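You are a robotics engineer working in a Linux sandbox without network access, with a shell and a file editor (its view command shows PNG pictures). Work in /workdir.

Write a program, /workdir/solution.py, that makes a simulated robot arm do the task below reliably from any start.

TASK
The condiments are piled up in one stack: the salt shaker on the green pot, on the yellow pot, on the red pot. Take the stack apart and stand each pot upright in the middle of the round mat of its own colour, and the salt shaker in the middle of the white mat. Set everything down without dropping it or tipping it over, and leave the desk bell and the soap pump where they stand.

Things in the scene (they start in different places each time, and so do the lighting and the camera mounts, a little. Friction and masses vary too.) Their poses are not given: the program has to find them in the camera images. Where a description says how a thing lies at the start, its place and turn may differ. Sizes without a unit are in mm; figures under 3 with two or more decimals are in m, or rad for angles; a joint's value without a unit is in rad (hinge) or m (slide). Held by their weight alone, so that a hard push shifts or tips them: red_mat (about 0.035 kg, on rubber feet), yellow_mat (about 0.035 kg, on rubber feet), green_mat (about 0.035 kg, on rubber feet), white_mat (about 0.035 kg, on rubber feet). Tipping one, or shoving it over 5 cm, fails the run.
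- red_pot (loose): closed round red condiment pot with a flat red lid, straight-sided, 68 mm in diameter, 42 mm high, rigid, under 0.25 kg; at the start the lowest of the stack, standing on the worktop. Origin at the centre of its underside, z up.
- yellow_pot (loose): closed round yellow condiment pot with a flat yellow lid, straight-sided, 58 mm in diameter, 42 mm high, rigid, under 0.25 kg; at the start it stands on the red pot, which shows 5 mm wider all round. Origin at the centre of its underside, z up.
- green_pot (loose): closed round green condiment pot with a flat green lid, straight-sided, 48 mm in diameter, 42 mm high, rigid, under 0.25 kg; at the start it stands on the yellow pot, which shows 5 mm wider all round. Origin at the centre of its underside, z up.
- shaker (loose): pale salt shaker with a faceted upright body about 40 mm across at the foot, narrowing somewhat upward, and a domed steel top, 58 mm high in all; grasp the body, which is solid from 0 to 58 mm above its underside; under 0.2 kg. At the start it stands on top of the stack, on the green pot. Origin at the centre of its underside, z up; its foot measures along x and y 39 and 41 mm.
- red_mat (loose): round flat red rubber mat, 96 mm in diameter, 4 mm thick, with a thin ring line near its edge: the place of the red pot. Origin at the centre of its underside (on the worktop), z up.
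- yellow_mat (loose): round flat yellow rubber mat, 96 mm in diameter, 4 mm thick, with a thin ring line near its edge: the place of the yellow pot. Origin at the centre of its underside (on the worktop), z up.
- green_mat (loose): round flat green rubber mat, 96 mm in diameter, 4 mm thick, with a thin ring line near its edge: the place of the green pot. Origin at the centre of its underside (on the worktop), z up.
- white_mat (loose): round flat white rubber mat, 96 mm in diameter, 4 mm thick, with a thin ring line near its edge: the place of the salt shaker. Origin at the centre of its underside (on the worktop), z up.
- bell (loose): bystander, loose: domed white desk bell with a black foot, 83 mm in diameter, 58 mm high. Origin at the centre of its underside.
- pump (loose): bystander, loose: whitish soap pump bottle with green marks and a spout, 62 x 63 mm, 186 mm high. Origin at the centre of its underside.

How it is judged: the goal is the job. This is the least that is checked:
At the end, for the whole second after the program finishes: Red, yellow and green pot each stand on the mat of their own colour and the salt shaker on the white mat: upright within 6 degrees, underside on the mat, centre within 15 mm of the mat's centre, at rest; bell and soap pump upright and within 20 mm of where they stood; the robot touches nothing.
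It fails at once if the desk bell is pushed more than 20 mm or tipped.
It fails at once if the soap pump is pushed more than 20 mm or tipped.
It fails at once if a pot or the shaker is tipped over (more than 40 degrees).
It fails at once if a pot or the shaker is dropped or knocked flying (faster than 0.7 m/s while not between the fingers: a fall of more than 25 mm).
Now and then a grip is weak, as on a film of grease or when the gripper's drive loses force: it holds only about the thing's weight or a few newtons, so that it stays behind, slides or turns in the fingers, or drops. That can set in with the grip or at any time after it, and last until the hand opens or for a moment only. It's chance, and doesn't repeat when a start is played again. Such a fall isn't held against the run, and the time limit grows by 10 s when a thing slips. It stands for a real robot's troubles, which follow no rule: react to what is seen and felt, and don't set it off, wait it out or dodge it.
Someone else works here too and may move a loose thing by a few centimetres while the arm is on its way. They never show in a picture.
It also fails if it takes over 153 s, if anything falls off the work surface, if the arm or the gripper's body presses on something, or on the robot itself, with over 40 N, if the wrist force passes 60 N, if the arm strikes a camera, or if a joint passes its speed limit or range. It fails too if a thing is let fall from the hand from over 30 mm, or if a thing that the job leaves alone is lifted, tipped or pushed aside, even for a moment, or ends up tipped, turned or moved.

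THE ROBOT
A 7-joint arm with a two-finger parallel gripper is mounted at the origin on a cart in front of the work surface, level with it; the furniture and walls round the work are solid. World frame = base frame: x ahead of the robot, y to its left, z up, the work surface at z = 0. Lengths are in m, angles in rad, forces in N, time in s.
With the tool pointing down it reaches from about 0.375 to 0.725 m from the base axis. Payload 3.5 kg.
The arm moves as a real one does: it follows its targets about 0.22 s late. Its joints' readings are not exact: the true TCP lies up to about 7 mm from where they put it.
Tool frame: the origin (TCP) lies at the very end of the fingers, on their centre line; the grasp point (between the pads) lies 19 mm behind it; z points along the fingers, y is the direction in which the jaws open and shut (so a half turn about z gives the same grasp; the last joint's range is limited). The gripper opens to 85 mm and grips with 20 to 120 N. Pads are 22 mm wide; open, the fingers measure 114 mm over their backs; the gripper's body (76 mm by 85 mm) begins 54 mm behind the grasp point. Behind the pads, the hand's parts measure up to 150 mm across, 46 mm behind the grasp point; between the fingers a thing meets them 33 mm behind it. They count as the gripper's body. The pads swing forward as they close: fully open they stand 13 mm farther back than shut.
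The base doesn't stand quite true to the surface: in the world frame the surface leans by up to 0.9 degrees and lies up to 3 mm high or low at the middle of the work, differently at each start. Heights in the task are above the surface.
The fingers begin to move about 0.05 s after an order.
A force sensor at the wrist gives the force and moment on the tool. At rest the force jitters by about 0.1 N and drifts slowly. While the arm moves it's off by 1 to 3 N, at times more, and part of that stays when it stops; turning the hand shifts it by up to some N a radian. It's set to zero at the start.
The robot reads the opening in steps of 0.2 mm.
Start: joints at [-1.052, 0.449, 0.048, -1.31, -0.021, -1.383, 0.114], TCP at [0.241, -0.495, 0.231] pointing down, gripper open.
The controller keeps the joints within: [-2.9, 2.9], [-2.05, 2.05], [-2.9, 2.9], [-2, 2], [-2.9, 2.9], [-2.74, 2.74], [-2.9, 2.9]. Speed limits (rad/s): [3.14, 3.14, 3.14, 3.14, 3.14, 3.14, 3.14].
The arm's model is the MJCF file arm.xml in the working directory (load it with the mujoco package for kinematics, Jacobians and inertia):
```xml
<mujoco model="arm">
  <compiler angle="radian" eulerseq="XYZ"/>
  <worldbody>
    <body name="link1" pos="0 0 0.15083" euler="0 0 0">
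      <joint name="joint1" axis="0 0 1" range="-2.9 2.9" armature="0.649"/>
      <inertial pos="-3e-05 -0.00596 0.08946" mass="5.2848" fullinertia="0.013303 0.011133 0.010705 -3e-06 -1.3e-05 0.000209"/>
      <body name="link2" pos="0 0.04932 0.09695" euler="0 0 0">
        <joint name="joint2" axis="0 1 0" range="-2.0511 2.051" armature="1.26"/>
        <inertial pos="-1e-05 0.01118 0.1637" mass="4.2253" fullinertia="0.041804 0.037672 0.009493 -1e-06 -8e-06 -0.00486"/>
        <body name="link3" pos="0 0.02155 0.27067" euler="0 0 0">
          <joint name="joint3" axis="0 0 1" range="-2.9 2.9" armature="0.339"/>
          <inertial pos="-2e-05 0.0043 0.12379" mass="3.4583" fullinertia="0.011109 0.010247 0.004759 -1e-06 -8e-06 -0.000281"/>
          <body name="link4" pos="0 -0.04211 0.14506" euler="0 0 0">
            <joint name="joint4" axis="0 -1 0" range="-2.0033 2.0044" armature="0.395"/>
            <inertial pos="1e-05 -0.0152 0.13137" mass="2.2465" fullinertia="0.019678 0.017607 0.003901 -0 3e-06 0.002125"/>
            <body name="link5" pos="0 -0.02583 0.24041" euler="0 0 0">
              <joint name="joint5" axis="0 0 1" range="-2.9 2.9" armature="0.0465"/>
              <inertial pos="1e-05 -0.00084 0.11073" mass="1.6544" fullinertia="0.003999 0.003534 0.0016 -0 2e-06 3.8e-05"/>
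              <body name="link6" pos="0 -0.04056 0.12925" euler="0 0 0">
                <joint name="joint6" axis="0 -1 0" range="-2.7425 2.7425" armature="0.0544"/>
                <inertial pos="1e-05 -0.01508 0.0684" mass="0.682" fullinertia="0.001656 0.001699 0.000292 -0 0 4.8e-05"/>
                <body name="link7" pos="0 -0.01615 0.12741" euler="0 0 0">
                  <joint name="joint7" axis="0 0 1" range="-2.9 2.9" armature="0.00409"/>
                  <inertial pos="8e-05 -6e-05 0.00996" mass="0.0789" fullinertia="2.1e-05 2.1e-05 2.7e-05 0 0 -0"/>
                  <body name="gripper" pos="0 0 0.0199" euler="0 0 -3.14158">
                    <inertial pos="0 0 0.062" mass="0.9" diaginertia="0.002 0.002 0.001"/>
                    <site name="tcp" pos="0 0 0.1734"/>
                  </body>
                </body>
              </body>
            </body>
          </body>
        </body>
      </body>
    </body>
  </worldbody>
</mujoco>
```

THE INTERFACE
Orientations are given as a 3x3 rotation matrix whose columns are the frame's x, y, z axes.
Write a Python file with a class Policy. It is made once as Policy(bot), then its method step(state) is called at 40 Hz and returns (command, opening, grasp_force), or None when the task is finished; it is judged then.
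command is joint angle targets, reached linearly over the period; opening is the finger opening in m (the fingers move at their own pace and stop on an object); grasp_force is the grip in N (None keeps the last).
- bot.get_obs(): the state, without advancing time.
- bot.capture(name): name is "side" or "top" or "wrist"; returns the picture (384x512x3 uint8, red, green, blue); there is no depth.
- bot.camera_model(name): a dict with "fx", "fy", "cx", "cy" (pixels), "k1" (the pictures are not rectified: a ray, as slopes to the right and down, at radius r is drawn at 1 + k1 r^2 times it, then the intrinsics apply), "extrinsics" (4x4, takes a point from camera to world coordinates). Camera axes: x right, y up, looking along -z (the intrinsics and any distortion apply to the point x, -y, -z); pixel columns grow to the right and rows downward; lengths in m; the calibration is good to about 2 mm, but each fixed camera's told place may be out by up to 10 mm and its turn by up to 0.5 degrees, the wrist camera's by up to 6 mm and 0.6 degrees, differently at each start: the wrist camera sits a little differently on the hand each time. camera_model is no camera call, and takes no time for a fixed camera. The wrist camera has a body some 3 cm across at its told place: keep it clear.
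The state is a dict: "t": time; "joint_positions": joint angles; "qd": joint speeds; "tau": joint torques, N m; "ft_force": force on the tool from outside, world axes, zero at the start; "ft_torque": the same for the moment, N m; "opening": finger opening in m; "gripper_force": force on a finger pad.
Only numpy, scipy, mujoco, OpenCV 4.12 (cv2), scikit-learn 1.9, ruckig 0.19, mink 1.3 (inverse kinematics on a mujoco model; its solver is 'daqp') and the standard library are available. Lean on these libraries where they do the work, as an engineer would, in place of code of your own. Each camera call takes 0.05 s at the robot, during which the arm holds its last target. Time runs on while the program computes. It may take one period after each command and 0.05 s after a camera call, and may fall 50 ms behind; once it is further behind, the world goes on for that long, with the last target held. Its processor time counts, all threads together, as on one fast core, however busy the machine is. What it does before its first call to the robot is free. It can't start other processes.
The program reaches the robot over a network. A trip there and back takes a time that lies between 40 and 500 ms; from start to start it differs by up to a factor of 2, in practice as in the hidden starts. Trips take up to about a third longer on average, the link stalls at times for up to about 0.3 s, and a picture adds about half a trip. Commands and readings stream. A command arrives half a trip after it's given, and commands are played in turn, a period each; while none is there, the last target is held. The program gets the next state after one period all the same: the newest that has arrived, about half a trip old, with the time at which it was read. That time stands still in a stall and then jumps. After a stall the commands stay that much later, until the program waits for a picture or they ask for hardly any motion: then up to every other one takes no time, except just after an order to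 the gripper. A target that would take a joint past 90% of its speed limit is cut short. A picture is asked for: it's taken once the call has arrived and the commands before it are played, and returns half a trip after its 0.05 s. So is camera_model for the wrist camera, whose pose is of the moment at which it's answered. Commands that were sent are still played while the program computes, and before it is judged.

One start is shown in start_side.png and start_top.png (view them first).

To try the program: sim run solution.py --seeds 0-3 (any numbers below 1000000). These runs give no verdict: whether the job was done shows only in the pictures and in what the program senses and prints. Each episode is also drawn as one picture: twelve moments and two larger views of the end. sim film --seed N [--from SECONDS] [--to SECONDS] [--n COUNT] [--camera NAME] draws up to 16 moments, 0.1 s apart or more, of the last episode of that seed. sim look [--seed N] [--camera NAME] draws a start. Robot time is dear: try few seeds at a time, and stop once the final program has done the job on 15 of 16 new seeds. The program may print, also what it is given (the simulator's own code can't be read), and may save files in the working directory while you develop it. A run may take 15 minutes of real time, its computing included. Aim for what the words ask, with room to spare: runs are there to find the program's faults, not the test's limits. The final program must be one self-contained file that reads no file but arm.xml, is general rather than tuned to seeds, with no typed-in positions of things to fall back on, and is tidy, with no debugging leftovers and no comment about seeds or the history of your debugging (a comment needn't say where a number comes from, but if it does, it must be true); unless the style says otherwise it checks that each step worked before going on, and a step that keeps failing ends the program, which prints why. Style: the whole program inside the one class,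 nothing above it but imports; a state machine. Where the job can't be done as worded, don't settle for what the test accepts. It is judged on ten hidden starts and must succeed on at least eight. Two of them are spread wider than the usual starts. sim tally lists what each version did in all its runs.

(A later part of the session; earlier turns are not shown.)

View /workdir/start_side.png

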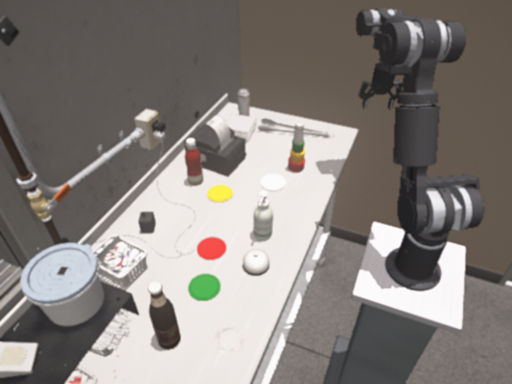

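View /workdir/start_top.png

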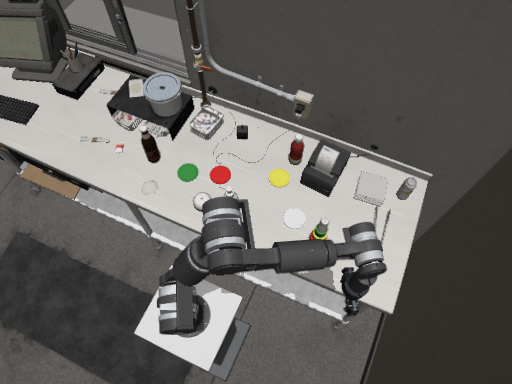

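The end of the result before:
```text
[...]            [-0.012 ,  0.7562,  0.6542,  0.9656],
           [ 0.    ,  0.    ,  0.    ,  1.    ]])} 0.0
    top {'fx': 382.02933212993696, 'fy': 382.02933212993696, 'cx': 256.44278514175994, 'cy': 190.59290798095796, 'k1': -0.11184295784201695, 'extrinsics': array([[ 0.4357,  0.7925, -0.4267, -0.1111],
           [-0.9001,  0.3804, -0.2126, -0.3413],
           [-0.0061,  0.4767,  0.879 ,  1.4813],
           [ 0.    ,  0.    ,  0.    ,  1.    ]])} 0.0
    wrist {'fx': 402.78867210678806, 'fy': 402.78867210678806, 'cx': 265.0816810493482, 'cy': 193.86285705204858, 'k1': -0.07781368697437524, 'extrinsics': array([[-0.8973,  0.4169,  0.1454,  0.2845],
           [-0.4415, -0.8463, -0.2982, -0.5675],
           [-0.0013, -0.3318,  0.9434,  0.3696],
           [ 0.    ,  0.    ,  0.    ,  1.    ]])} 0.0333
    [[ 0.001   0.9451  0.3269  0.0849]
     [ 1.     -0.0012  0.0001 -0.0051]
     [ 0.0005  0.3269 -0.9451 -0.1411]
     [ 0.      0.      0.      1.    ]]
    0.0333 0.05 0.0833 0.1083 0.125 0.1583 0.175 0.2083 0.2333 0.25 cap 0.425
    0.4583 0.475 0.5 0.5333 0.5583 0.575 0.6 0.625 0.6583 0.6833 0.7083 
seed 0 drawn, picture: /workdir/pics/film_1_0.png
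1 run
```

```bash
cd /workdir; mkdir -p dev/data; cat > dev/survey.py <<'E'
import numpy as np, mujoco, pickle, mink, time
from scipy.spatial.transform import Rotation as Ro
class Policy:
    def __init__(s,bot):
        s.bot=bot
        np.set_printoptions(precision=4,suppress=True)
        s.m=mujoco.MjModel.from_xml_path('arm.xml'); s.d=mujoco.MjData(s.m)
        s.cfg=mink.Configuration(s.m)
        s.task=mink.FrameTask('tcp','site',1.0,0.5,lm_damping=0.1)
        s.post=mink.PostureTask(s.m,cost=np.array([0,0,1e-2,0,0,0,0])); s.post.set_target(np.zeros(7))
        s.q=np.array(bot.get_obs()['joint_positions']); s.g=s.run(); s.rec=[]; s.log=[]
    def ik(s,p,R):
        s.cfg.update(s.q)
        s.task.set_target(mink.SE3.from_rotation_and_translation(mink.SO3.from_matrix(R),np.array(p)))
        for i in range(60):
            v=mink.solve_ik(s.cfg,[s.task,s.post],1.0,'daqp',1e-6); v=v/max(1,np.abs(v).max()/0.2); s.cfg.integrate_inplace(v,1.0)
        return s.cfg.q.copy()
    def go(s,q):
        q0=s.q; T=max(0.8,np.abs(q-q0).max()*1.875/1.3); n=int(T*40)
        for i in range(1,n+1):
            u=i/n; s.q=q0+(q-q0)*(10*u**3-15*u**4+6*u**5); yield
        for i in range(24): yield
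    def shot(s,c):
        im=s.bot.capture(c); M=s.bot.camera_model(c); o=s.bot.get_obs()
        s.rec.append(dict(c=c,im=im,M=M,q=o['joint_positions'],qc=s.q.copy(),t=o['t']))
    def run(s):
        s.shot('side'); s.shot('top'); s.shot('wrist')
        for b,r,z,yaw,tilt in [(-1.1,.5,.38,0,0),(-.75,.5,.38,0,.33),(-.4,.5,.38,0,.33),(-.05,.5,.38,0,.33),(.3,.5,.38,0,.33),(.6,.5,.38,0,.33),
                (.3,.55,.33,1.57,0),(-.1,.55,.33,1.57,0),(-.45,.55,.33,1.57,0),(-.3,.5,.33,2.7,0)]:
            R=(Ro.from_euler('z',b+yaw)*Ro.from_euler('y',-tilt)*Ro.from_euler('x',np.pi)).as_matrix()
            q=s.ik([r*np.cos(b),r*np.sin(b),z],R); yield from s.go(q); s.shot('wrist')
            if b==.6: s.shot('top')
        pickle.dump((s.rec,s.log),open('/workdir/dev/data/sv_%d.pkl'%int(time.time()),'wb'))
    def step(s,st):
        s.log.append((dict(st),s.q.copy()))
        try: next(s.g)
        except StopIteration: return None
        return s.q,0.085,None
E
sim run dev/survey.py --seeds 3-5; ls dev/data
```

```text
seed 3: ran (19.78 s)
  peaks (forces smoothed over 0.04 s; joint_speed as a share of its limit): {'wrist_N': 2.69, 'joint_speed': 0.4}
seed 4: ran (20.69 s)
  peaks (forces smoothed over 0.04 s; joint_speed as a share of its limit): {'wrist_N': 2.96, 'joint_speed': 0.41}
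seed 5: ran (19.99 s)
  peaks (forces smoothed over 0.04 s; joint_speed as a share of its limit): {'wrist_N': 3.21, 'joint_speed': 0.41}
seed 3 drawn, picture: /workdir/pics/film_4_3.png
seed 4 drawn, picture: /workdir/pics/film_4_4.png
seed 5 drawn, picture: /workdir/pics/film_4_5.png
3 run
sv_1799221934.pkl
sv_1799221936.pkl
```

```bash
cd /workdir; ls -la dev/data; cat > dev/v.py <<'E'
import pickle,glob,cv2,numpy as np,mujoco
np.set_printoptions(precision=4,suppress=True,linewidth=150)
m=mujoco.MjModel.from_xml_path('arm.xml'); d=mujoco.MjData(m)
def fk(q):
    d.qpos[:]=q; mujoco.mj_kinematics(m,d); T=np.eye(4); T[:3,:3]=d.site_xmat[0].reshape(3,3); T[:3,3]=d.site_xpos[0]; return T
for k,f in enumerate(sorted(glob.glob('dev/data/sv_*'))):
    rec,log=pickle.load(open(f,'rb'))
    ims=[r['im'][...,::-1] for r in rec][2:]
    cv2.imwrite(f'/tmp/sv{k}.png',np.vstack([np.hstack(ims[i:i+4]) for i in (0,4,8)]))
    for r in rec:
        if r['c']=='wrist':
            X=np.linalg.inv(fk(r['q']))@r['M']['extrinsics']; print(round(r['t'],2),X[:3,3],X[:3,2],r['q']-r['qc'])
    print({k:v for k,v in r['M'].items() if k!='extrinsics'})
E
python dev/v.py
```

View /tmp/sv0.png

View /tmp/sv1.png

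```text
total 16824
drwxr-xr-x 2 agent agent    4096 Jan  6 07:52 .
drwxr-xr-x 3 agent agent    4096 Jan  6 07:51 ..
-rw-r--r-- 1 agent agent 8605783 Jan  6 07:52 sv_1799221934.pkl
-rw-r--r-- 1 agent agent 8605783 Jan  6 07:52 sv_1799221936.pkl
0.37 [ 0.0849 -0.0051 -0.141 ] [ 0.3269  0.0002 -0.9451] [-0.0001  0.     -0.     -0.     -0.     -0.     -0.    ]
1.93 [ 0.0849 -0.0051 -0.141 ] [ 0.3269  0.0002 -0.945 ] [-0.0001  0.0003  0.0001 -0.0003  0.     -0.0001  0.    ]
3.49 [ 0.0849 -0.0051 -0.141 ] [ 0.3269  0.0002 -0.9451] [-0.0004  0.0002 -0.0005  0.0003  0.0001 -0.0003 -0.0001]
5.07 [ 0.0849 -0.0051 -0.141 ] [ 0.3269  0.0002 -0.9451] [-0.0004 -0.0002  0.0002 -0.0002 -0.0002  0.0003  0.0001]
6.62 [ 0.0849 -0.0051 -0.141 ] [ 0.3269  0.0002 -0.945 ] [-0.0004 -0.0002 -0.0001 -0.0002  0.0004  0.0003 -0.0002]
8.2 [ 0.0849 -0.0051 -0.141 ] [ 0.3269  0.0002 -0.9451] [-0.001  -0.0002  0.0002 -0.0002 -0.0002  0.     -0.    ]
9.77 [ 0.0849 -0.0051 -0.141 ] [ 0.3269  0.0002 -0.945 ] [-0.0035 -0.0002 -0.0007 -0.0002  0.0003 -0.     -0.    ]
12.96 [ 0.0849 -0.0051 -0.141 ] [ 0.3269  0.0002 -0.9451] [ 0.0001 -0.0001  0.0001 -0.     -0.0001  0.0004 -0.    ]
14.53 [ 0.0849 -0.0051 -0.141 ] [ 0.3269  0.0002 -0.9451] [ 0.0007  0.0002 -0.0002  0.0001  0.0003  0.0001  0.    ]
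16.1 [ 0.0849 -0.0051 -0.141 ] [ 0.3269  0.0002 -0.9451] [ 0.0019  0.0002  0.0013  0.0003 -0.0005  0.0002 -0.0003]
18.47 [ 0.0849 -0.0051 -0.141 ] [ 0.3269  0.0002 -0.9451] [-0.      0.0001 -0.0003  0.0001  0.0002 -0.      0.    ]
{'fx': 402.78867210678806, 'fy': 402.78867210678806, 'cx': 265.0816810493482, 'cy': 193.86285705204858, 'k1': -0.07781368697437524}
0.5 [ 0.0849 -0.0051 -0.141 ] [ 0.3269  0.0002 -0.945 ] [-0. -0. -0. -0. -0.  0.  0.]
2.12 [ 0.0849 -0.0051 -0.141 ] [ 0.3269  0.0002 -0.945 ] [-0.0001  0.0002  0.0001 -0.0002  0.     -0.0001  0.    ]
3.76 [ 0.0849 -0.0051 -0.141 ] [ 0.3269  0.0002 -0.945 ] [-0.0012  0.0002 -0.0005  0.0003  0.0001 -0.0002 -0.0001]
5.4 [ 0.0849 -0.0051 -0.141 ] [ 0.3269  0.0002 -0.9451] [-0.0007 -0.0003  0.0004 -0.0004 -0.0005  0.0003  0.    ]
7.06 [ 0.0849 -0.0051 -0.141 ] [ 0.3269  0.0002 -0.945 ] [-0.0003 -0.0003  0.0003 -0.0004  0.0003  0.0003 -0.    ]
8.7 [ 0.0849 -0.0051 -0.141 ] [ 0.3269  0.0002 -0.945 ] [-0.0003 -0.0002  0.0006 -0.0003 -0.0002 -0.0002 -0.    ]
10.33 [ 0.0849 -0.0051 -0.141 ] [ 0.3269  0.0002 -0.9451] [-0.0003  0.0002  0.0002  0.0002  0.0003 -0.0002 -0.0001]
13.67 [ 0.0849 -0.0051 -0.141 ] [ 0.3269  0.0002 -0.9451] [ 0.     -0.      0.0001 -0.     -0.      0.     -0.    ]
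15.3 [ 0.0849 -0.0051 -0.141 ] [ 0.3269  0.0002 -0.9451] [ 0.0005  0.0004 -0.0001  0.0002  0.0003 -0.0002  0.    ]
16.93 [ 0.0849 -0.0051 -0.141 ] [ 0.3269  0.0002 -0.945 ] [ 0.0005  0.0004  0.0006  0.0002 -0.0002  0.0001  0.    ]
19.36 [ 0.0849 -0.0051 -0.141 ] [ 0.3269  0.0002 -0.945 ] [-0.0004  0.     -0.0001  0.0001  0.0003 -0.0001  0.    ]
{'fx': 402.78867210678806, 'fy': 402.78867210678806, 'cx': 265.0816810493482, 'cy': 193.86285705204858, 'k1': -0.07781368697437524}
```

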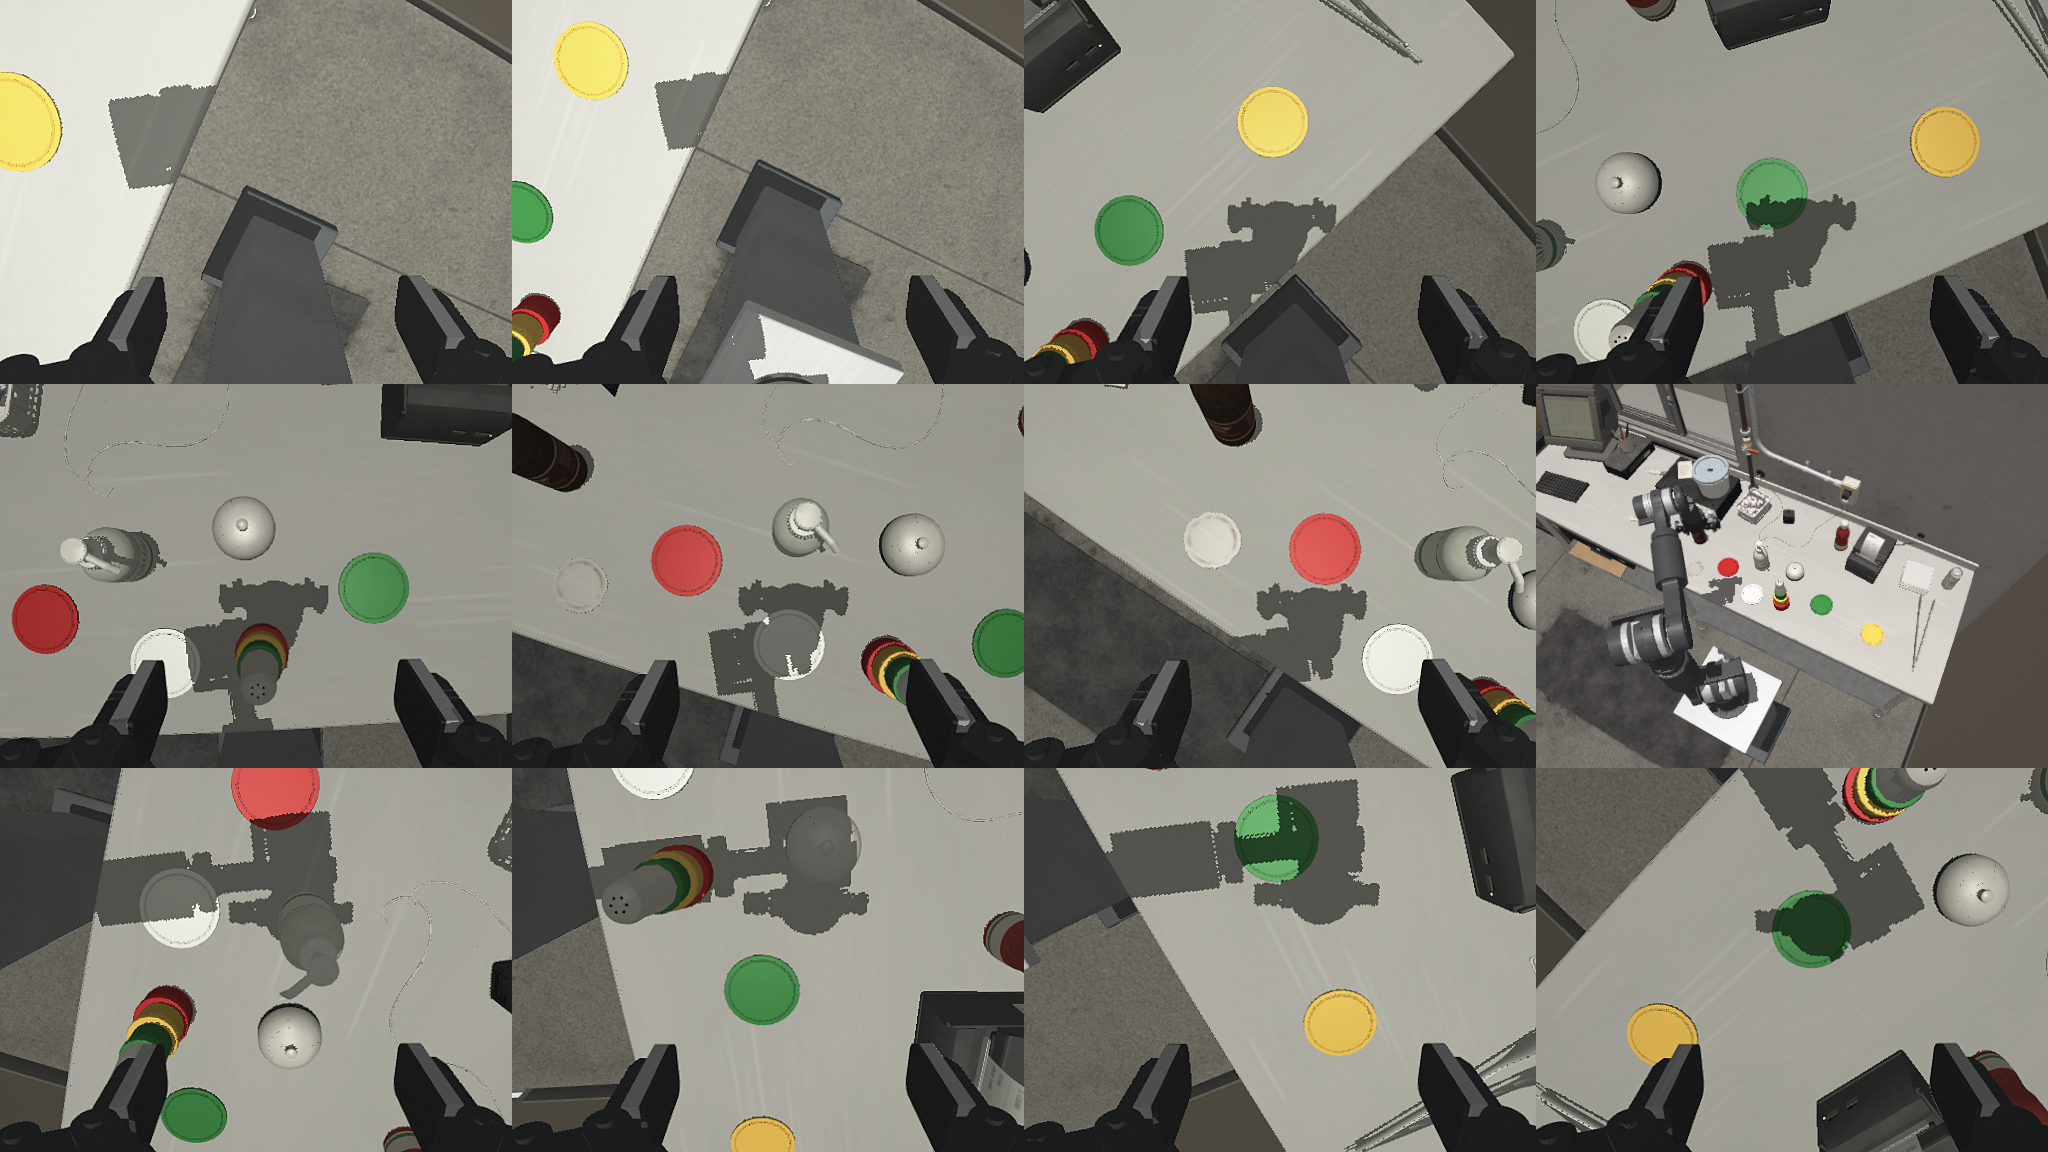

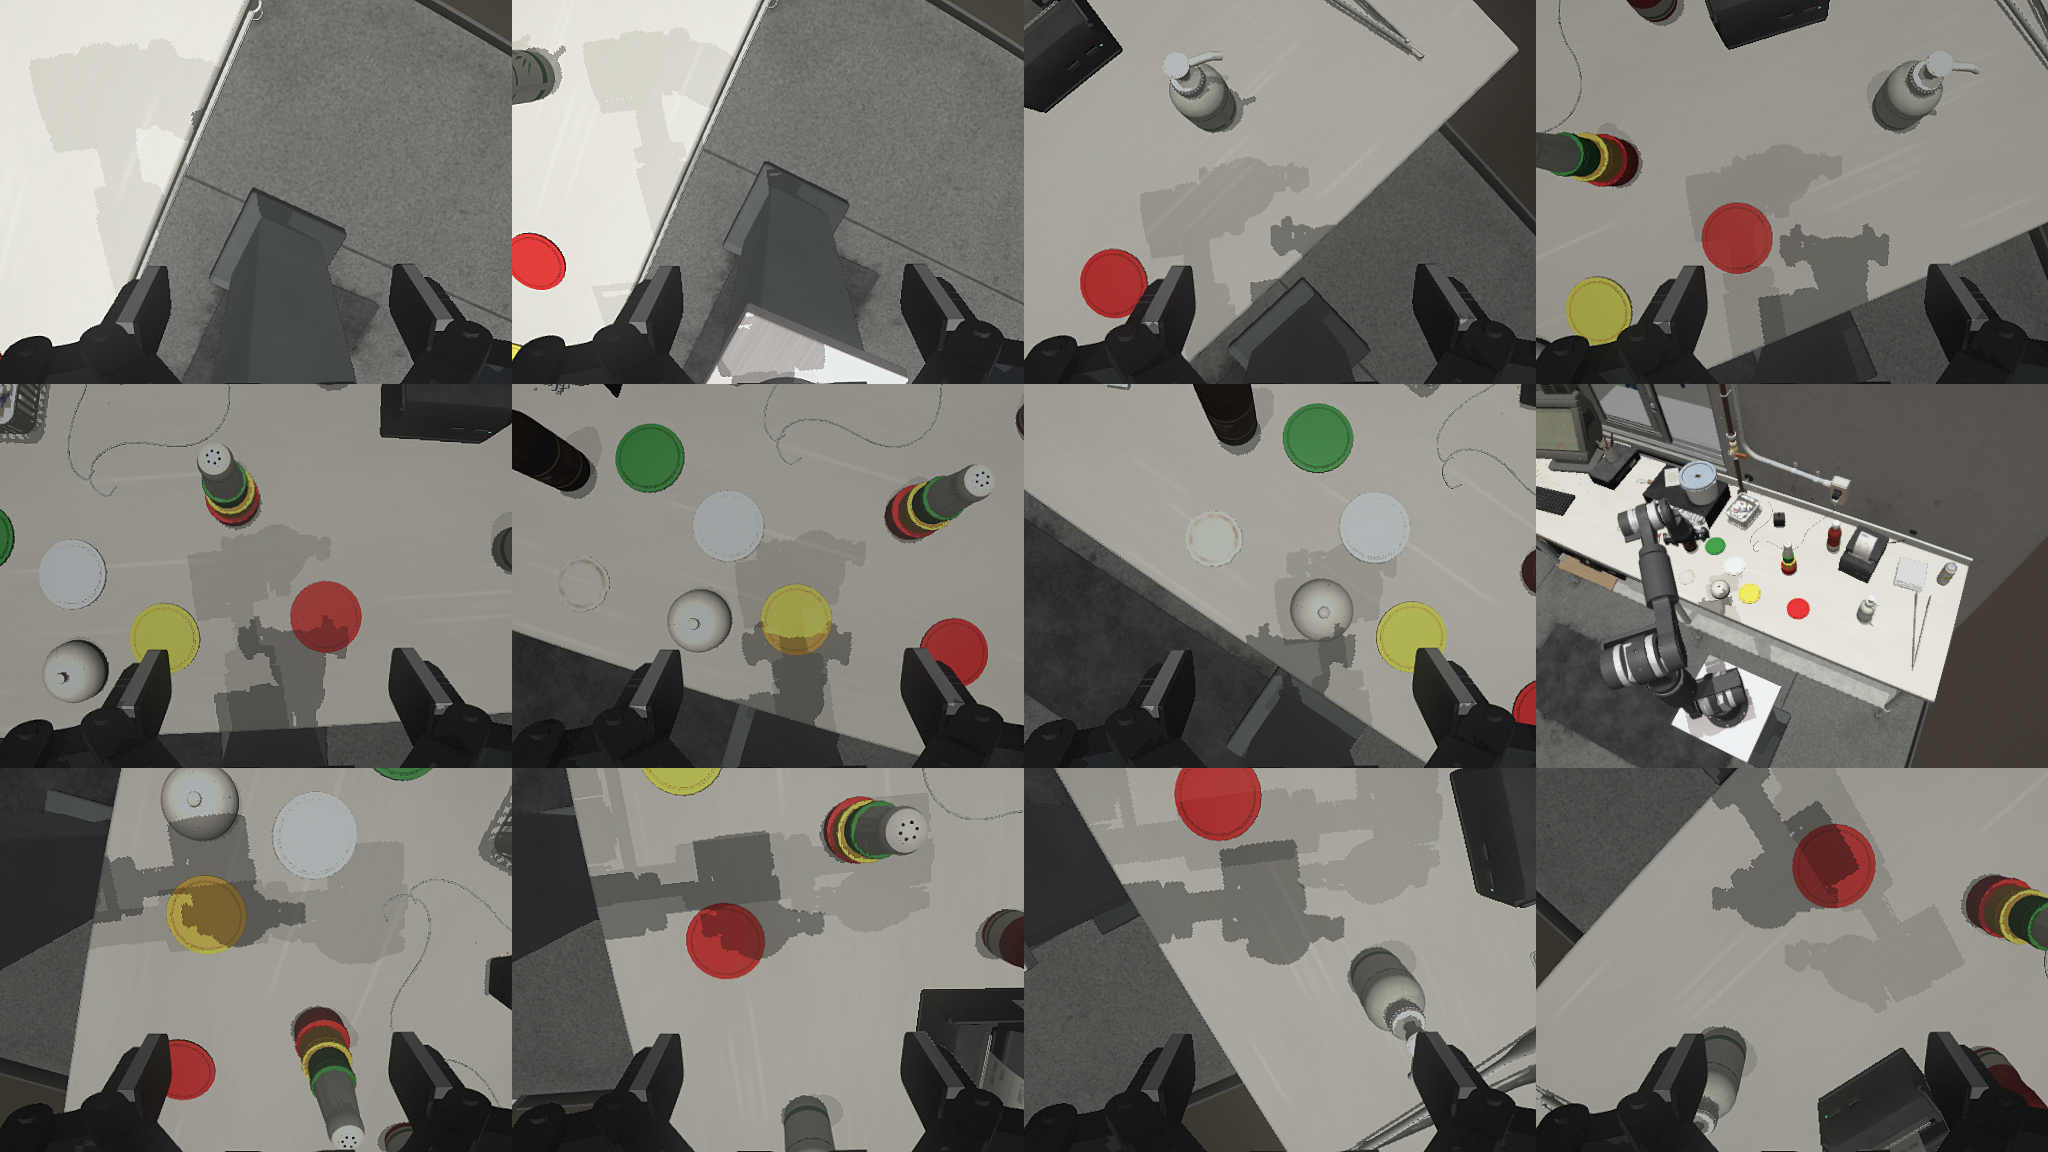

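```bash
cd /workdir; python -c "import matplotlib; print(matplotlib.__version__)"; cat > dev/v2.py <<'E'
import pickle,glob,cv2,numpy as np
np.set_printoptions(precision=4,suppress=True,linewidth=170)
out=[]
for k,f in enumerate(sorted(glob.glob('dev/data/sv_*'))):
    rec,log=pickle.load(open(f,'rb'))
    out.append(cv2.resize(rec[5 if k else 8]['im'][250:,80:470,::-1],None,fx=4,fy=4,interpolation=cv2.INTER_NEAREST))
    if k==0:
      for s,q in log[112:172:2]: print(round(s['t'],3),round(q[0],4),round(s['joint_positions'][0],4),round(s['qd'][0],3),s['ft_force'])
cv2.imwrite('/tmp/a.png',np.vstack(out))
E
python dev/v2.py
```

View /tmp/a.png

```text
3.325 -0.6139 -0.6149 0.006 [-0.2638 -0.1995 -0.3314]
3.55 -0.6132 -0.6143 0.001 [-0.3958 -0.2668  0.0215]
3.592 -0.6083 -0.6142 0.003 [-0.2721 -0.4059 -0.3303]
3.642 -0.5969 -0.6141 0.003 [-0.2924 -0.3503 -0.21  ]
3.692 -0.5777 -0.6136 0.019 [-0.5742 -0.1472 -0.2742]
3.75 -0.5509 -0.6119 0.039 [-0.6152  0.0126 -0.257 ]
3.792 -0.5176 -0.61 0.053 [-0.1985 -0.1184 -0.2561]
3.842 -0.4795 -0.6018 0.185 [-4.0026 -1.5148 -0.6037]
3.9 -0.4389 -0.5848 0.347 [-0.1133 -0.6047  0.169 ]
3.95 -0.3984 -0.5651 0.442 [-0.7617 -0.7975 -0.0685]
3.992 -0.3603 -0.545 0.523 [-0.3552 -1.3547  0.0829]
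4.05 -0.327 -0.5115 0.62 [-0.807  -1.2039  0.3481]
4.1 -0.3002 -0.4791 0.672 [-0.1851 -0.691  -0.0229]
4.15 -0.281 -0.445 0.686 [ 0.3586 -0.7062 -0.9018]
4.2 -0.2696 -0.4111 0.665 [ 1.5404 -0.3424 -0.5349]
4.25 -0.2647 -0.375 0.667 [ 0.014  -0.6459 -0.1743]
4.292 -0.2639 -0.3504 0.533 [ 1.1683  0.8178 -0.0621]
4.35 -0.2639 -0.3223 0.423 [ 0.1503  0.065  -0.5633]
4.4 -0.2639 -0.3039 0.318 [0.3089 0.5838 0.1343]
4.45 -0.2639 -0.2904 0.223 [-0.4384  0.4679  0.2226]
4.5 -0.2639 -0.2812 0.149 [-0.4348  0.5189 -0.3309]
4.542 -0.2639 -0.276 0.104 [-0.6063  0.6513 -0.2792]
4.6 -0.2639 -0.2712 0.064 [-0.2398 -0.0094  0.0141]
4.642 -0.2639 -0.269 0.041 [-0.6611  0.3551 -0.2352]
4.692 -0.2639 -0.2673 0.024 [-0.2625  0.2318 -0.0817]
4.75 -0.2639 -0.2661 0.014 [-0.3538 -0.0882 -0.1874]
4.792 -0.2639 -0.2656 0.011 [-0.525   0.1056 -0.3199]
4.842 -0.2639 -0.2652 0.008 [-0.5338  0.1343 -0.3556]
4.9 -0.2639 -0.2648 0.006 [-0.74   -0.0853 -0.2144]
5.117 -0.2632 -0.2643 0.0 [-0.409  -0.0982 -0.1563]
Traceback (most recent call last):
  File "<string>", line 1, in <module>
    import matplotlib; print(matplotlib.__version__)
    ^^^^^^^^^^^^^^^^^
ModuleNotFoundError: No module named 'matplotlib'
```

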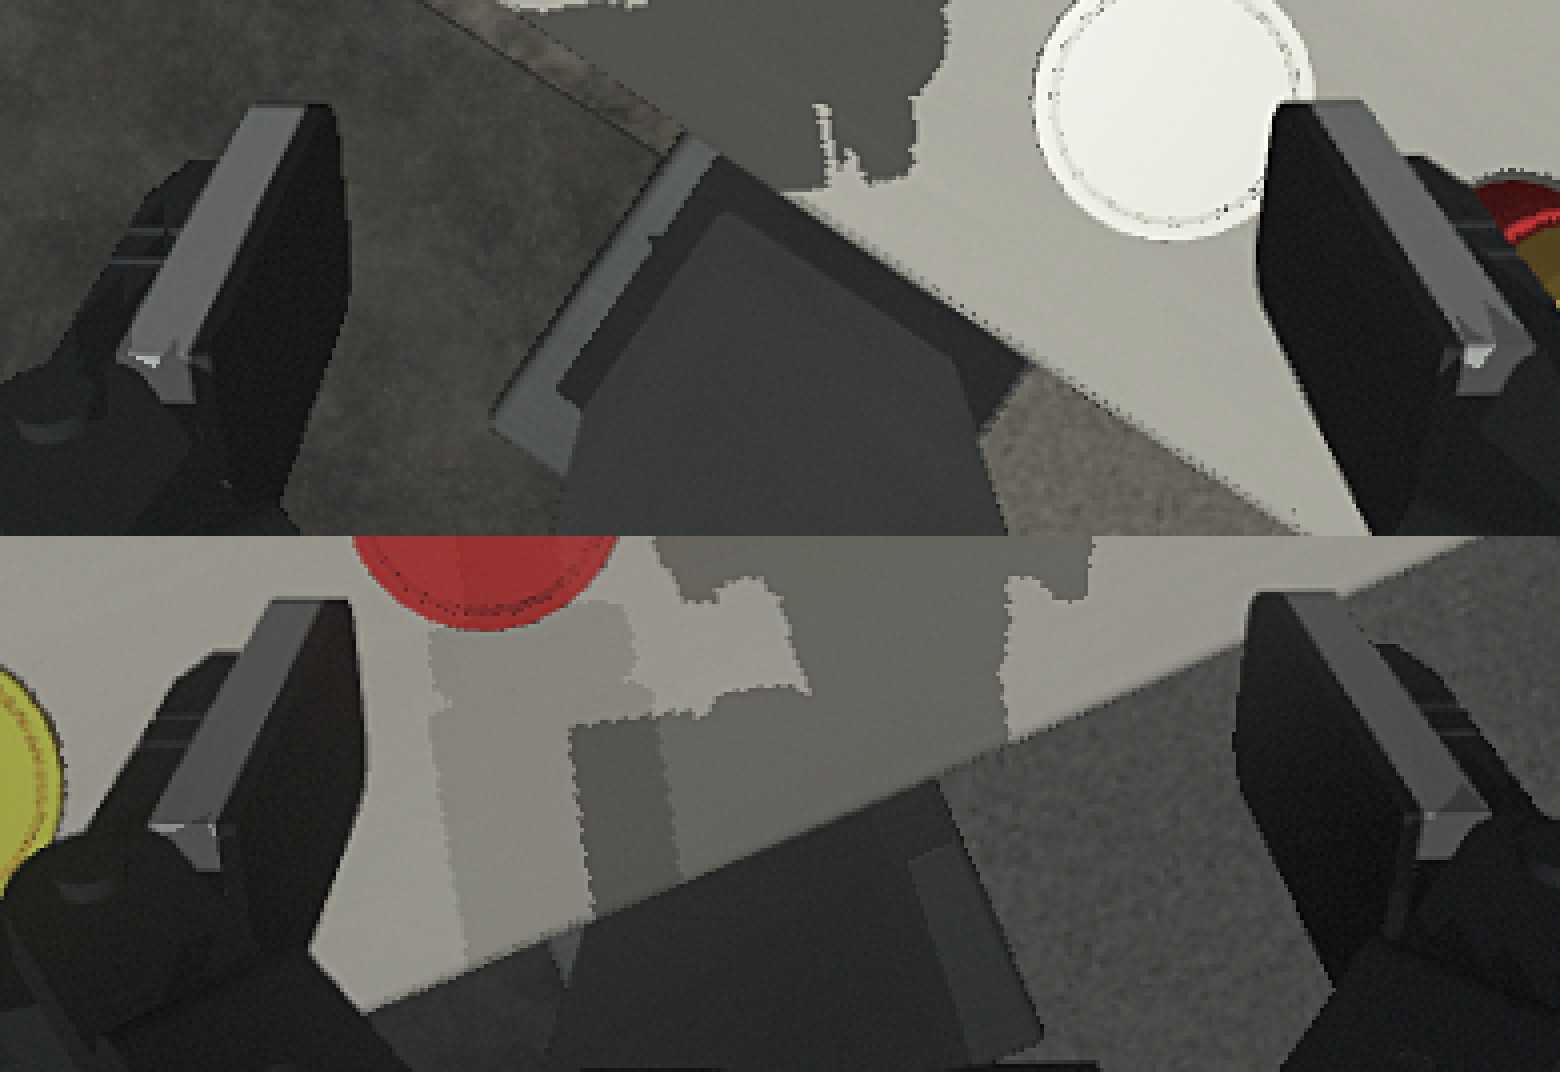

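```bash
cd /workdir; cat > dev/reach.py <<'E'
import numpy as np,mujoco,mink,time,pickle,glob,cv2
from scipy.spatial.transform import Rotation as Ro
np.set_printoptions(precision=3,suppress=True,linewidth=170)
m=mujoco.MjModel.from_xml_path('arm.xml'); cfg=mink.Configuration(m)
task=mink.FrameTask('tcp','site',1.0,0.3); post=mink.PostureTask(m,cost=np.array([0,0,2e-3,0,0,0,0])); post.set_target(np.zeros(7))
lim=[mink.ConfigurationLimit(m,min_distance_from_limits=0.04)]
for r,z in [(.45,.012),(.43,.012),(.42,.012),(.41,.012),(.40,.012),(.38,.012),(.40,.06),(.4,.1),(.725,.2),(.725,.24),(.7,.27)]:
    cfg.update(np.array([0.1,.449,0,-1.31,0,-1.38,0.1])); R=Ro.from_euler('x',np.pi).as_matrix()
    task.set_target(mink.SE3.from_rotation_and_translation(mink.SO3.from_matrix(R),np.array([r,0,z])))
    t=time.time()
    for i in range(200):
        v=mink.solve_ik(cfg,[task,post],1.0,'daqp',1e-4,limits=lim); v/=max(1,np.abs(v).max()/.1); cfg.integrate_inplace(v,1.0)
    print(r,z,cfg.q,task.compute_error(cfg),(time.time()-t)/200)
# orthophotos
out=[]
for f in sorted(glob.glob('dev/data/sv_*')):
    rec,log=pickle.load(open(f,'rb'))
    for r in (rec[0],rec[9]):
        X,Y=np.meshgrid(np.arange(.95,.25,-.0015),np.arange(.55,-.75,-.0015),indexing='ij'); M=r['M']; E=M['extrinsics']
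        c=(np.stack([X,Y,0*X],-1)-E[:3,3])@E[:3,:3]; a=c[...,0]/-c[...,2]; b=c[...,1]/c[...,2]; k=1+M['k1']*(a*a+b*b)
        o=cv2.remap(r['im'][...,::-1].copy(),(M['cx']+M['fx']*a*k).astype('f'),(M['cy']+M['fy']*b*k).astype('f'),1)
        for rr in (.375,.42,.725): cv2.circle(o,(int(.55/.0015),int(.95/.0015)),int(rr/.0015),(255,0,0))
        out.append(o)
cv2.imwrite('/tmp/a.png',np.vstack([np.hstack(out[:2]),np.hstack(out[2:])]))
E
python dev/reach.py
```

View /tmp/a.png

```text
0.45 0.012 [ 0.128  0.513 -0.01  -1.908  0.008 -0.721  0.113] [-0.  0. -0. -0.  0.  0.] 8.174538612365723e-05
0.43 0.012 [ 0.152  0.484 -0.034 -1.963  0.025 -0.694  0.103] [-0.  0.  0. -0.  0.  0.] 7.66599178314209e-05
0.42 0.012 [ 0.24   0.496 -0.141 -1.963  0.106 -0.689  0.034] [-0.  0.  0. -0.  0.  0.] 8.063912391662598e-05
0.41 0.012 [ 0.327  0.512 -0.248 -1.963  0.191 -0.688 -0.038] [-0.  0.  0. -0.  0.  0.] 8.204936981201172e-05
0.4 0.012 [ 0.413  0.535 -0.355 -1.963  0.282 -0.691 -0.115] [-0.  0.  0. -0.  0.  0.] 8.23974609375e-05
0.38 0.012 [ 0.58   0.601 -0.574 -1.963  0.487 -0.716 -0.29 ] [-0.  0.  0. -0.  0.  0.] 8.411049842834473e-05
0.4 0.06 [ 0.34   0.394 -0.25  -1.963  0.133 -0.8    0.015] [-0.  0.  0. -0.  0.  0.] 9.077787399291992e-05
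0.4 0.1 [ 0.201  0.275 -0.078 -1.963  0.027 -0.904  0.109] [-0.  0.  0. -0.  0.  0.] 8.440732955932617e-05
0.725 0.2 [ 0.073  1.04   0.004 -0.36  -0.004 -1.741  0.075] [ 0.  0. -0.  0. -0. -0.] 8.256673812866211e-05
0.725 0.24 [ 0.035  1.067  0.448 -0.135 -0.421 -1.952  0.098] [ 0.     0.    -0.     0.    -0.001 -0.   ] 8.702516555786133e-05
0.7 0.27 [ 0.076  0.98   0.004 -0.283 -0.004 -1.878  0.078] [ 0.  0. -0.  0. -0. -0.] 8.396625518798828e-05
```

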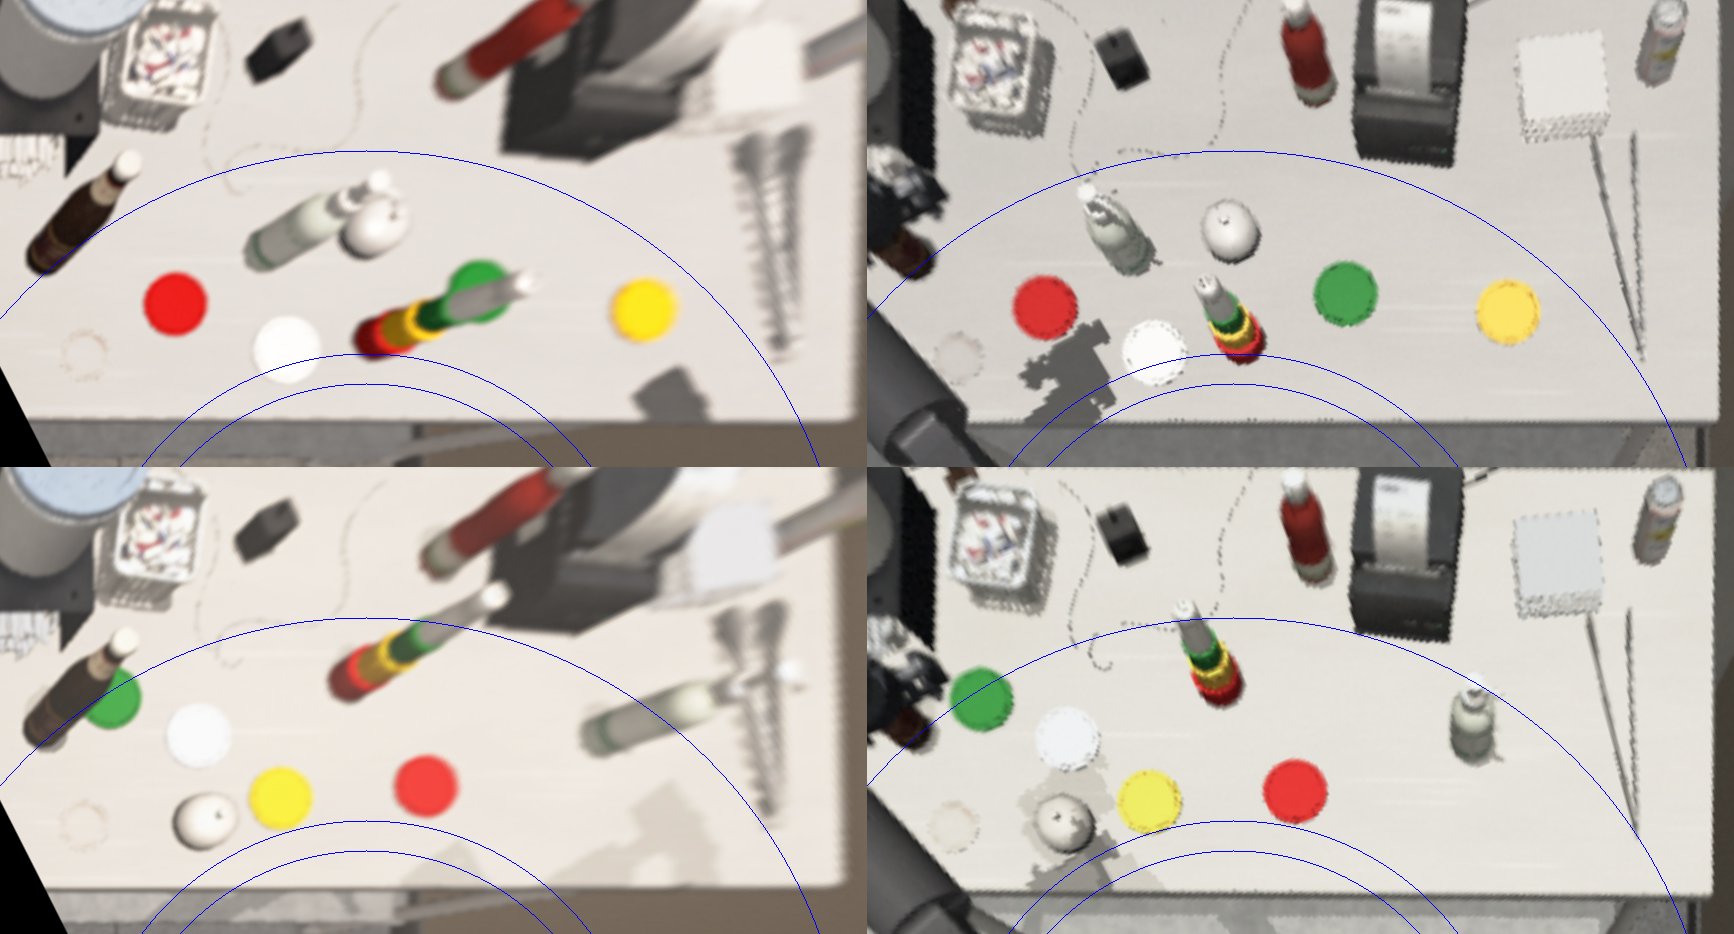

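```bash
cd /workdir; cat > solution.py <<'E'
import cv2
import mink
import mujoco
import numpy as np
import ruckig
from scipy import ndimage
from scipy.optimize import least_squares
from scipy.spatial.transform import Rotation


class Policy:
    """Unstacks the condiments and stands each one on its mat.

    A state machine: each state is a generator that yields once per control period and
    returns the next state.

        survey -> choose -> approach -> grasp -> lift -> carry -> set_down -> confirm -> choose
        choose -> inspect -> done (or back to choose, if something is out of place)
        any step that fails -> recover -> approach (or the program ends and says why)

    Everything is found with the wrist camera. A hand pose is (x, y, z, yaw, tilt) of the TCP;
    the place of a thing is the centre of its underside.
    """

    PERIOD = 0.025
    ORDER = ("shaker", "green_pot", "yellow_pot", "red_pot")
    MAT_OF = {"shaker": "white_mat", "green_pot": "green_mat",
              "yellow_pot": "yellow_mat", "red_pot": "red_mat"}
    # Radius at the foot, radius at the top, height.
    SHAPE = {"shaker": (0.020, 0.015, 0.058), "green_pot": (0.024, 0.024, 0.042),
             "yellow_pot": (0.029, 0.029, 0.042), "red_pot": (0.034, 0.034, 0.042),
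             **{mat: (0.048, 0.048, 0.004) for mat in MAT_OF.values()}}
    # Centre and half width of each hue, in degrees.
    HUE = {"red": (0, 18), "yellow": (48, 24), "green": (125, 40)}

    OPEN = 0.085
    GRIP_FORCE = 45.0
    PAD_SETBACK = 0.013             # how far the open pads end behind the TCP
    # Boxes round the hand in the tool frame: x from, x to, half width in y, height above the TCP.
    HAND = ((-0.012, 0.012, 0.057, 0.0), (-0.02, 0.02, 0.075, 0.03), (-0.04, 0.04, 0.045, 0.07),
            (0.0, 0.105, 0.025, 0.115), (-0.06, 0.06, 0.06, 0.17))
    MAX_TURN = 2.4                  # of the hand, from pointing its camera away from the base
    REACH = (0.36, 0.745)

    CELL = 0.01
    MAP_X = np.arange(0.15, 0.96, CELL)
    MAP_Y = np.arange(-0.85, 0.81, CELL)
    MAP_TOP = 0.26                  # height assumed where no free space was seen
    SIDE_MARGIN = 0.03
    TOP_MARGIN = 0.018

    FREE_SPEED = 0.40
    CARRY_SPEED = 0.18
    NEAR_SPEED = 0.09
    TOUCH_SPEED = 0.008
    JOINT_SPEED = 1.5
    TOUCH_FORCE = 3.0
    BUMP_FORCE = 12.0
    ON_MAT = 0.008                  # farthest a thing may stand from its mat's centre
    MAX_SETBACKS = 4                # per thing

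    def __init__(self, bot):
        self.bot = bot
        model = mujoco.MjModel.from_xml_path("arm.xml")
        self.arm = mink.Configuration(model)
        self.tcp_task = mink.FrameTask("tcp", "site", position_cost=1.0, orientation_cost=0.3)
        self.elbow_task = mink.PostureTask(model, cost=np.array([0, 0, 5e-3, 0, 0, 0, 0]))
        self.elbow_task.set_target(np.zeros(7))
        self.limits = [mink.ConfigurationLimit(model, min_distance_from_limits=0.04)]
        self.cells = np.stack(np.meshgrid(self.MAP_X, self.MAP_Y, indexing="ij"), -1)

        self.obs = bot.get_obs()
        self.q = np.array(self.obs["joint_positions"])
        self.opening = self.OPEN
        tool = self.tool_frame(self.q)
        self.pose = np.array([*tool[:3, 3], np.arctan2(tool[1, 0], tool[0, 0]), 0.0])
        self.lens = bot.camera_model("wrist")
        self.mount = np.linalg.inv(tool) @ np.array(self.lens["extrinsics"])
        self.finger_mask = None     # pixels covered by the open fingers

        self.place = {}             # last known place of each thing and mat
        self.clutter = None         # height map of everything else
        self.worktop = None         # map cells that lie on the worktop
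        self.placed = set()
        self.thing = None           # the thing being worked on
        self.held = None            # its place in the tool frame while it is in the hand
        self.setbacks = dict.fromkeys(self.ORDER, 0)
        self.machine = self.run()

    def step(self, state):
        self.obs = state
        if next(self.machine, "finished") == "finished":
            return None
        return self.q, self.opening, self.GRIP_FORCE

    def run(self):
        state = self.survey
        try:
            while state is not None:
                state = yield from state()
        except RuntimeError as reason:
            self.say(f"giving up: {reason}")

    def say(self, text):
        print(f"[{self.obs['t']:6.1f} s] {text}")

    # ------------------------------------------------------------------ states

    def survey(self):
        views = yield from self.sweep()
        self.calibrate(views)
        self.find_stack(views)
        yield from ()
        return None

    # ------------------------------------------------------------------ motion

    def tool_frame(self, q):
        self.arm.update(np.asarray(q))
        return self.arm.get_transform_frame_to_world("tcp", "site").as_matrix()

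    def solve_ik(self, pose, q):
        turn = Rotation.from_euler("ZYX", [pose[3], -pose[4], np.pi]).as_matrix()
        self.tcp_task.set_target(mink.SE3.from_rotation_and_translation(mink.SO3.from_matrix(turn), pose[:3]))
        self.arm.update(q)
        for _ in range(3):
            move = mink.solve_ik(self.arm, [self.tcp_task, self.elbow_task], 1.0, "daqp", 2e-4, limits=self.limits)
            self.arm.integrate_inplace(move, 1.0)
        return self.arm.q.copy()

    @staticmethod
    def resample(poses, spacing=0.006):
        """Evenly spaced poses along a polyline; a radian of turn counts as 0.1 m."""
        poses = np.asarray(poses, float)
        steps = np.linalg.norm(np.diff(poses, axis=0) * [1, 1, 1, 0.1, 0.1], axis=1)
        along = np.r_[0, np.cumsum(steps + 1e-9)]
        marks = np.linspace(0, along[-1], int(along[-1] / spacing) + 2)
        return np.stack([np.interp(marks, along, column) for column in poses.T], -1)

    def follow(self, poses, speed, stop=None, ramp=0.35):
        """Moves through the poses. Returns False if stop() cut the move short."""
        path = self.resample([self.pose, *poses])
        joints = [self.q]
        for pose in path[1:]:
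            joints.append(self.solve_ik(pose, joints[-1]))
        joints = np.array(joints)
        pace = np.maximum(np.linalg.norm(np.diff(path[:, :3], axis=0), axis=1) / speed,
                          np.abs(np.diff(joints, axis=0)).max(axis=1) / self.JOINT_SPEED)
        marks = np.r_[0, np.cumsum(ndimage.maximum_filter1d(pace, 3) + 1e-6)]
        table = np.hstack([path, joints]).T

        goal, now = ruckig.InputParameter(1), ruckig.OutputParameter(1)
        goal.target_position = [marks[-1]]
        goal.max_velocity, goal.max_acceleration, goal.max_jerk = [1.0], [1 / ramp], [8 / ramp]
        clock, status = ruckig.Ruckig(1, self.PERIOD), ruckig.Result.Working
        while status == ruckig.Result.Working:
            if stop is not None and stop():
                return False
            status = clock.update(goal, now)
            now.pass_to_input(goal)
            row = np.array([np.interp(now.new_position[0], marks, column) for column in table])
            self.pose, self.q = row[:5], row[5:]
            yield
        return True

    def wait(self, seconds):
        for _ in range(round(seconds / self.PERIOD)):
            yield

    def settle(self, tolerance=0.002):
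        """Waits until the arm has caught up with its target."""
        for _ in range(round(2.0 / self.PERIOD)):
            yield
            if (np.abs(self.obs["joint_positions"] - self.q).max() < tolerance
                    and np.abs(self.obs["qd"]).max() < 10 * tolerance):
                return

    # ------------------------------------------------------------------ camera

    def look(self, tolerance=0.002):
        """Takes a wrist picture once the arm is still."""
        yield from self.settle(tolerance)
        rgb = self.bot.capture("wrist").astype(np.float32)
        self.obs = self.bot.get_obs()
        return {"rgb": rgb, "tool": self.tool_frame(self.obs["joint_positions"])}

    def sweep(self):
        """Pictures of the whole work area, from well above it with the camera pointing down."""
        bearings = np.linspace(-0.80, 0.55, 6)
        if self.pose[1] > 0:
            bearings = bearings[::-1]
        views = []
        for bearing in bearings:
            pose = [0.5 * np.cos(bearing), 0.5 * np.sin(bearing), 0.38, bearing, 0.33]
            yield from self.follow([pose], self.FREE_SPEED, ramp=0.25)
            views.append((yield from self.look(0.005)))
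        return views

    def project(self, camera, points):
        """Pixel columns and rows of points, for a camera pose in the points' frame."""
        local = (points - camera[:3, 3]) @ camera[:3, :3]
        depth = np.maximum(-local[..., 2], 1e-3)
        right, down = local[..., 0] / depth, -local[..., 1] / depth
        stretch = 1 + self.lens["k1"] * np.minimum(right ** 2 + down ** 2, 1.5)
        return np.stack([self.lens["cx"] + self.lens["fx"] * right * stretch,
                         self.lens["cy"] + self.lens["fy"] * down * stretch], -1)
E
cat > dev/probe2.py <<'E'
import sys,pickle,time
src=open('/workdir/solution.py').read() if False else None
E
cat > dev/mk.sh <<'E'
#!/bin/bash
# builds a recording copy of the solution: dev/mk.sh extra.py out.py
( sed 's/^class Policy:/class Base:/' /workdir/solution.py; cat $1 ) > $2
E
chmod +x dev/mk.sh
cat > dev/x_probe.py <<'E'

import pickle,time,os
class Policy(Base):
    def survey(s):
        views=yield from s.sweep()
        best=None
        C=s.cells.reshape(-1,2); sc=np.zeros((3,len(C)))
        for v in views:
            cam=v['tool']@s.mount; hsv=cv2.cvtColor(v['rgb']/255,cv2.COLOR_RGB2HSV)
            d=cam[:2,3]-C; d/=np.linalg.norm(d,axis=1)[:,None]
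            for k,(c,r) in enumerate((('red',.034),('yellow',.029),('green',.024))):
                h,w=s.HUE[c]; m=(np.abs((hsv[...,0]-h+180)%360-180)<w)&(hsv[...,1]>.3)
                uv=s.project(cam,np.c_[C+d*r,np.full(len(C),.03+.042*k)])
                sc[k]+=ndimage.map_coordinates(cv2.blur(m.astype('f'),(3,3)),uv.T[::-1],order=1)
        p=C[sc.prod(0).argmax()]; print(p); b=np.arctan2(p[1],p[0]); cl=[]
        for z,yaw in((.3,0),(.215,0),(.215,1.5),(.215,-1.5)):
            yield from s.follow([[*p,min(z,.25),b+yaw,0]],.3); cl.append((yield from s.look()))
        pickle.dump((s.lens,s.mount,views,cl),open('/workdir/dev/data/p2_%d_%d.pkl'%(p[0]*1000,p[1]*1000),'wb'))
E
dev/mk.sh dev/x_probe.py dev/t.py; sim run dev/t.py --seeds 0-2
```

```text
seed 0: ran (17.29 s, 0.07 s of it while the program computed)
  peaks (forces smoothed over 0.04 s; joint_speed as a share of its limit): {'wrist_N': 2.21, 'joint_speed': 0.48}
  printed:
    [0.63 0.25]
seed 1: ran (17.17 s, 0.07 s of it while the program computed)
  peaks (forces smoothed over 0.04 s; joint_speed as a share of its limit): {'wrist_N': 2.21, 'joint_speed': 0.48}
  printed:
    [0.54 0.04]
seed 2: ran (17.1 s, 0.07 s of it while the program computed)
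  peaks (forces smoothed over 0.04 s; joint_speed as a share of its limit): {'wrist_N': 2.28, 'joint_speed': 0.49}
  printed:
    [0.54 0.15]
seed 0 drawn, picture: /workdir/pics/film_7_0.png
seed 1 drawn, picture: /workdir/pics/film_7_1.png
seed 2 drawn, picture: /workdir/pics/film_7_2.png
3 run
```

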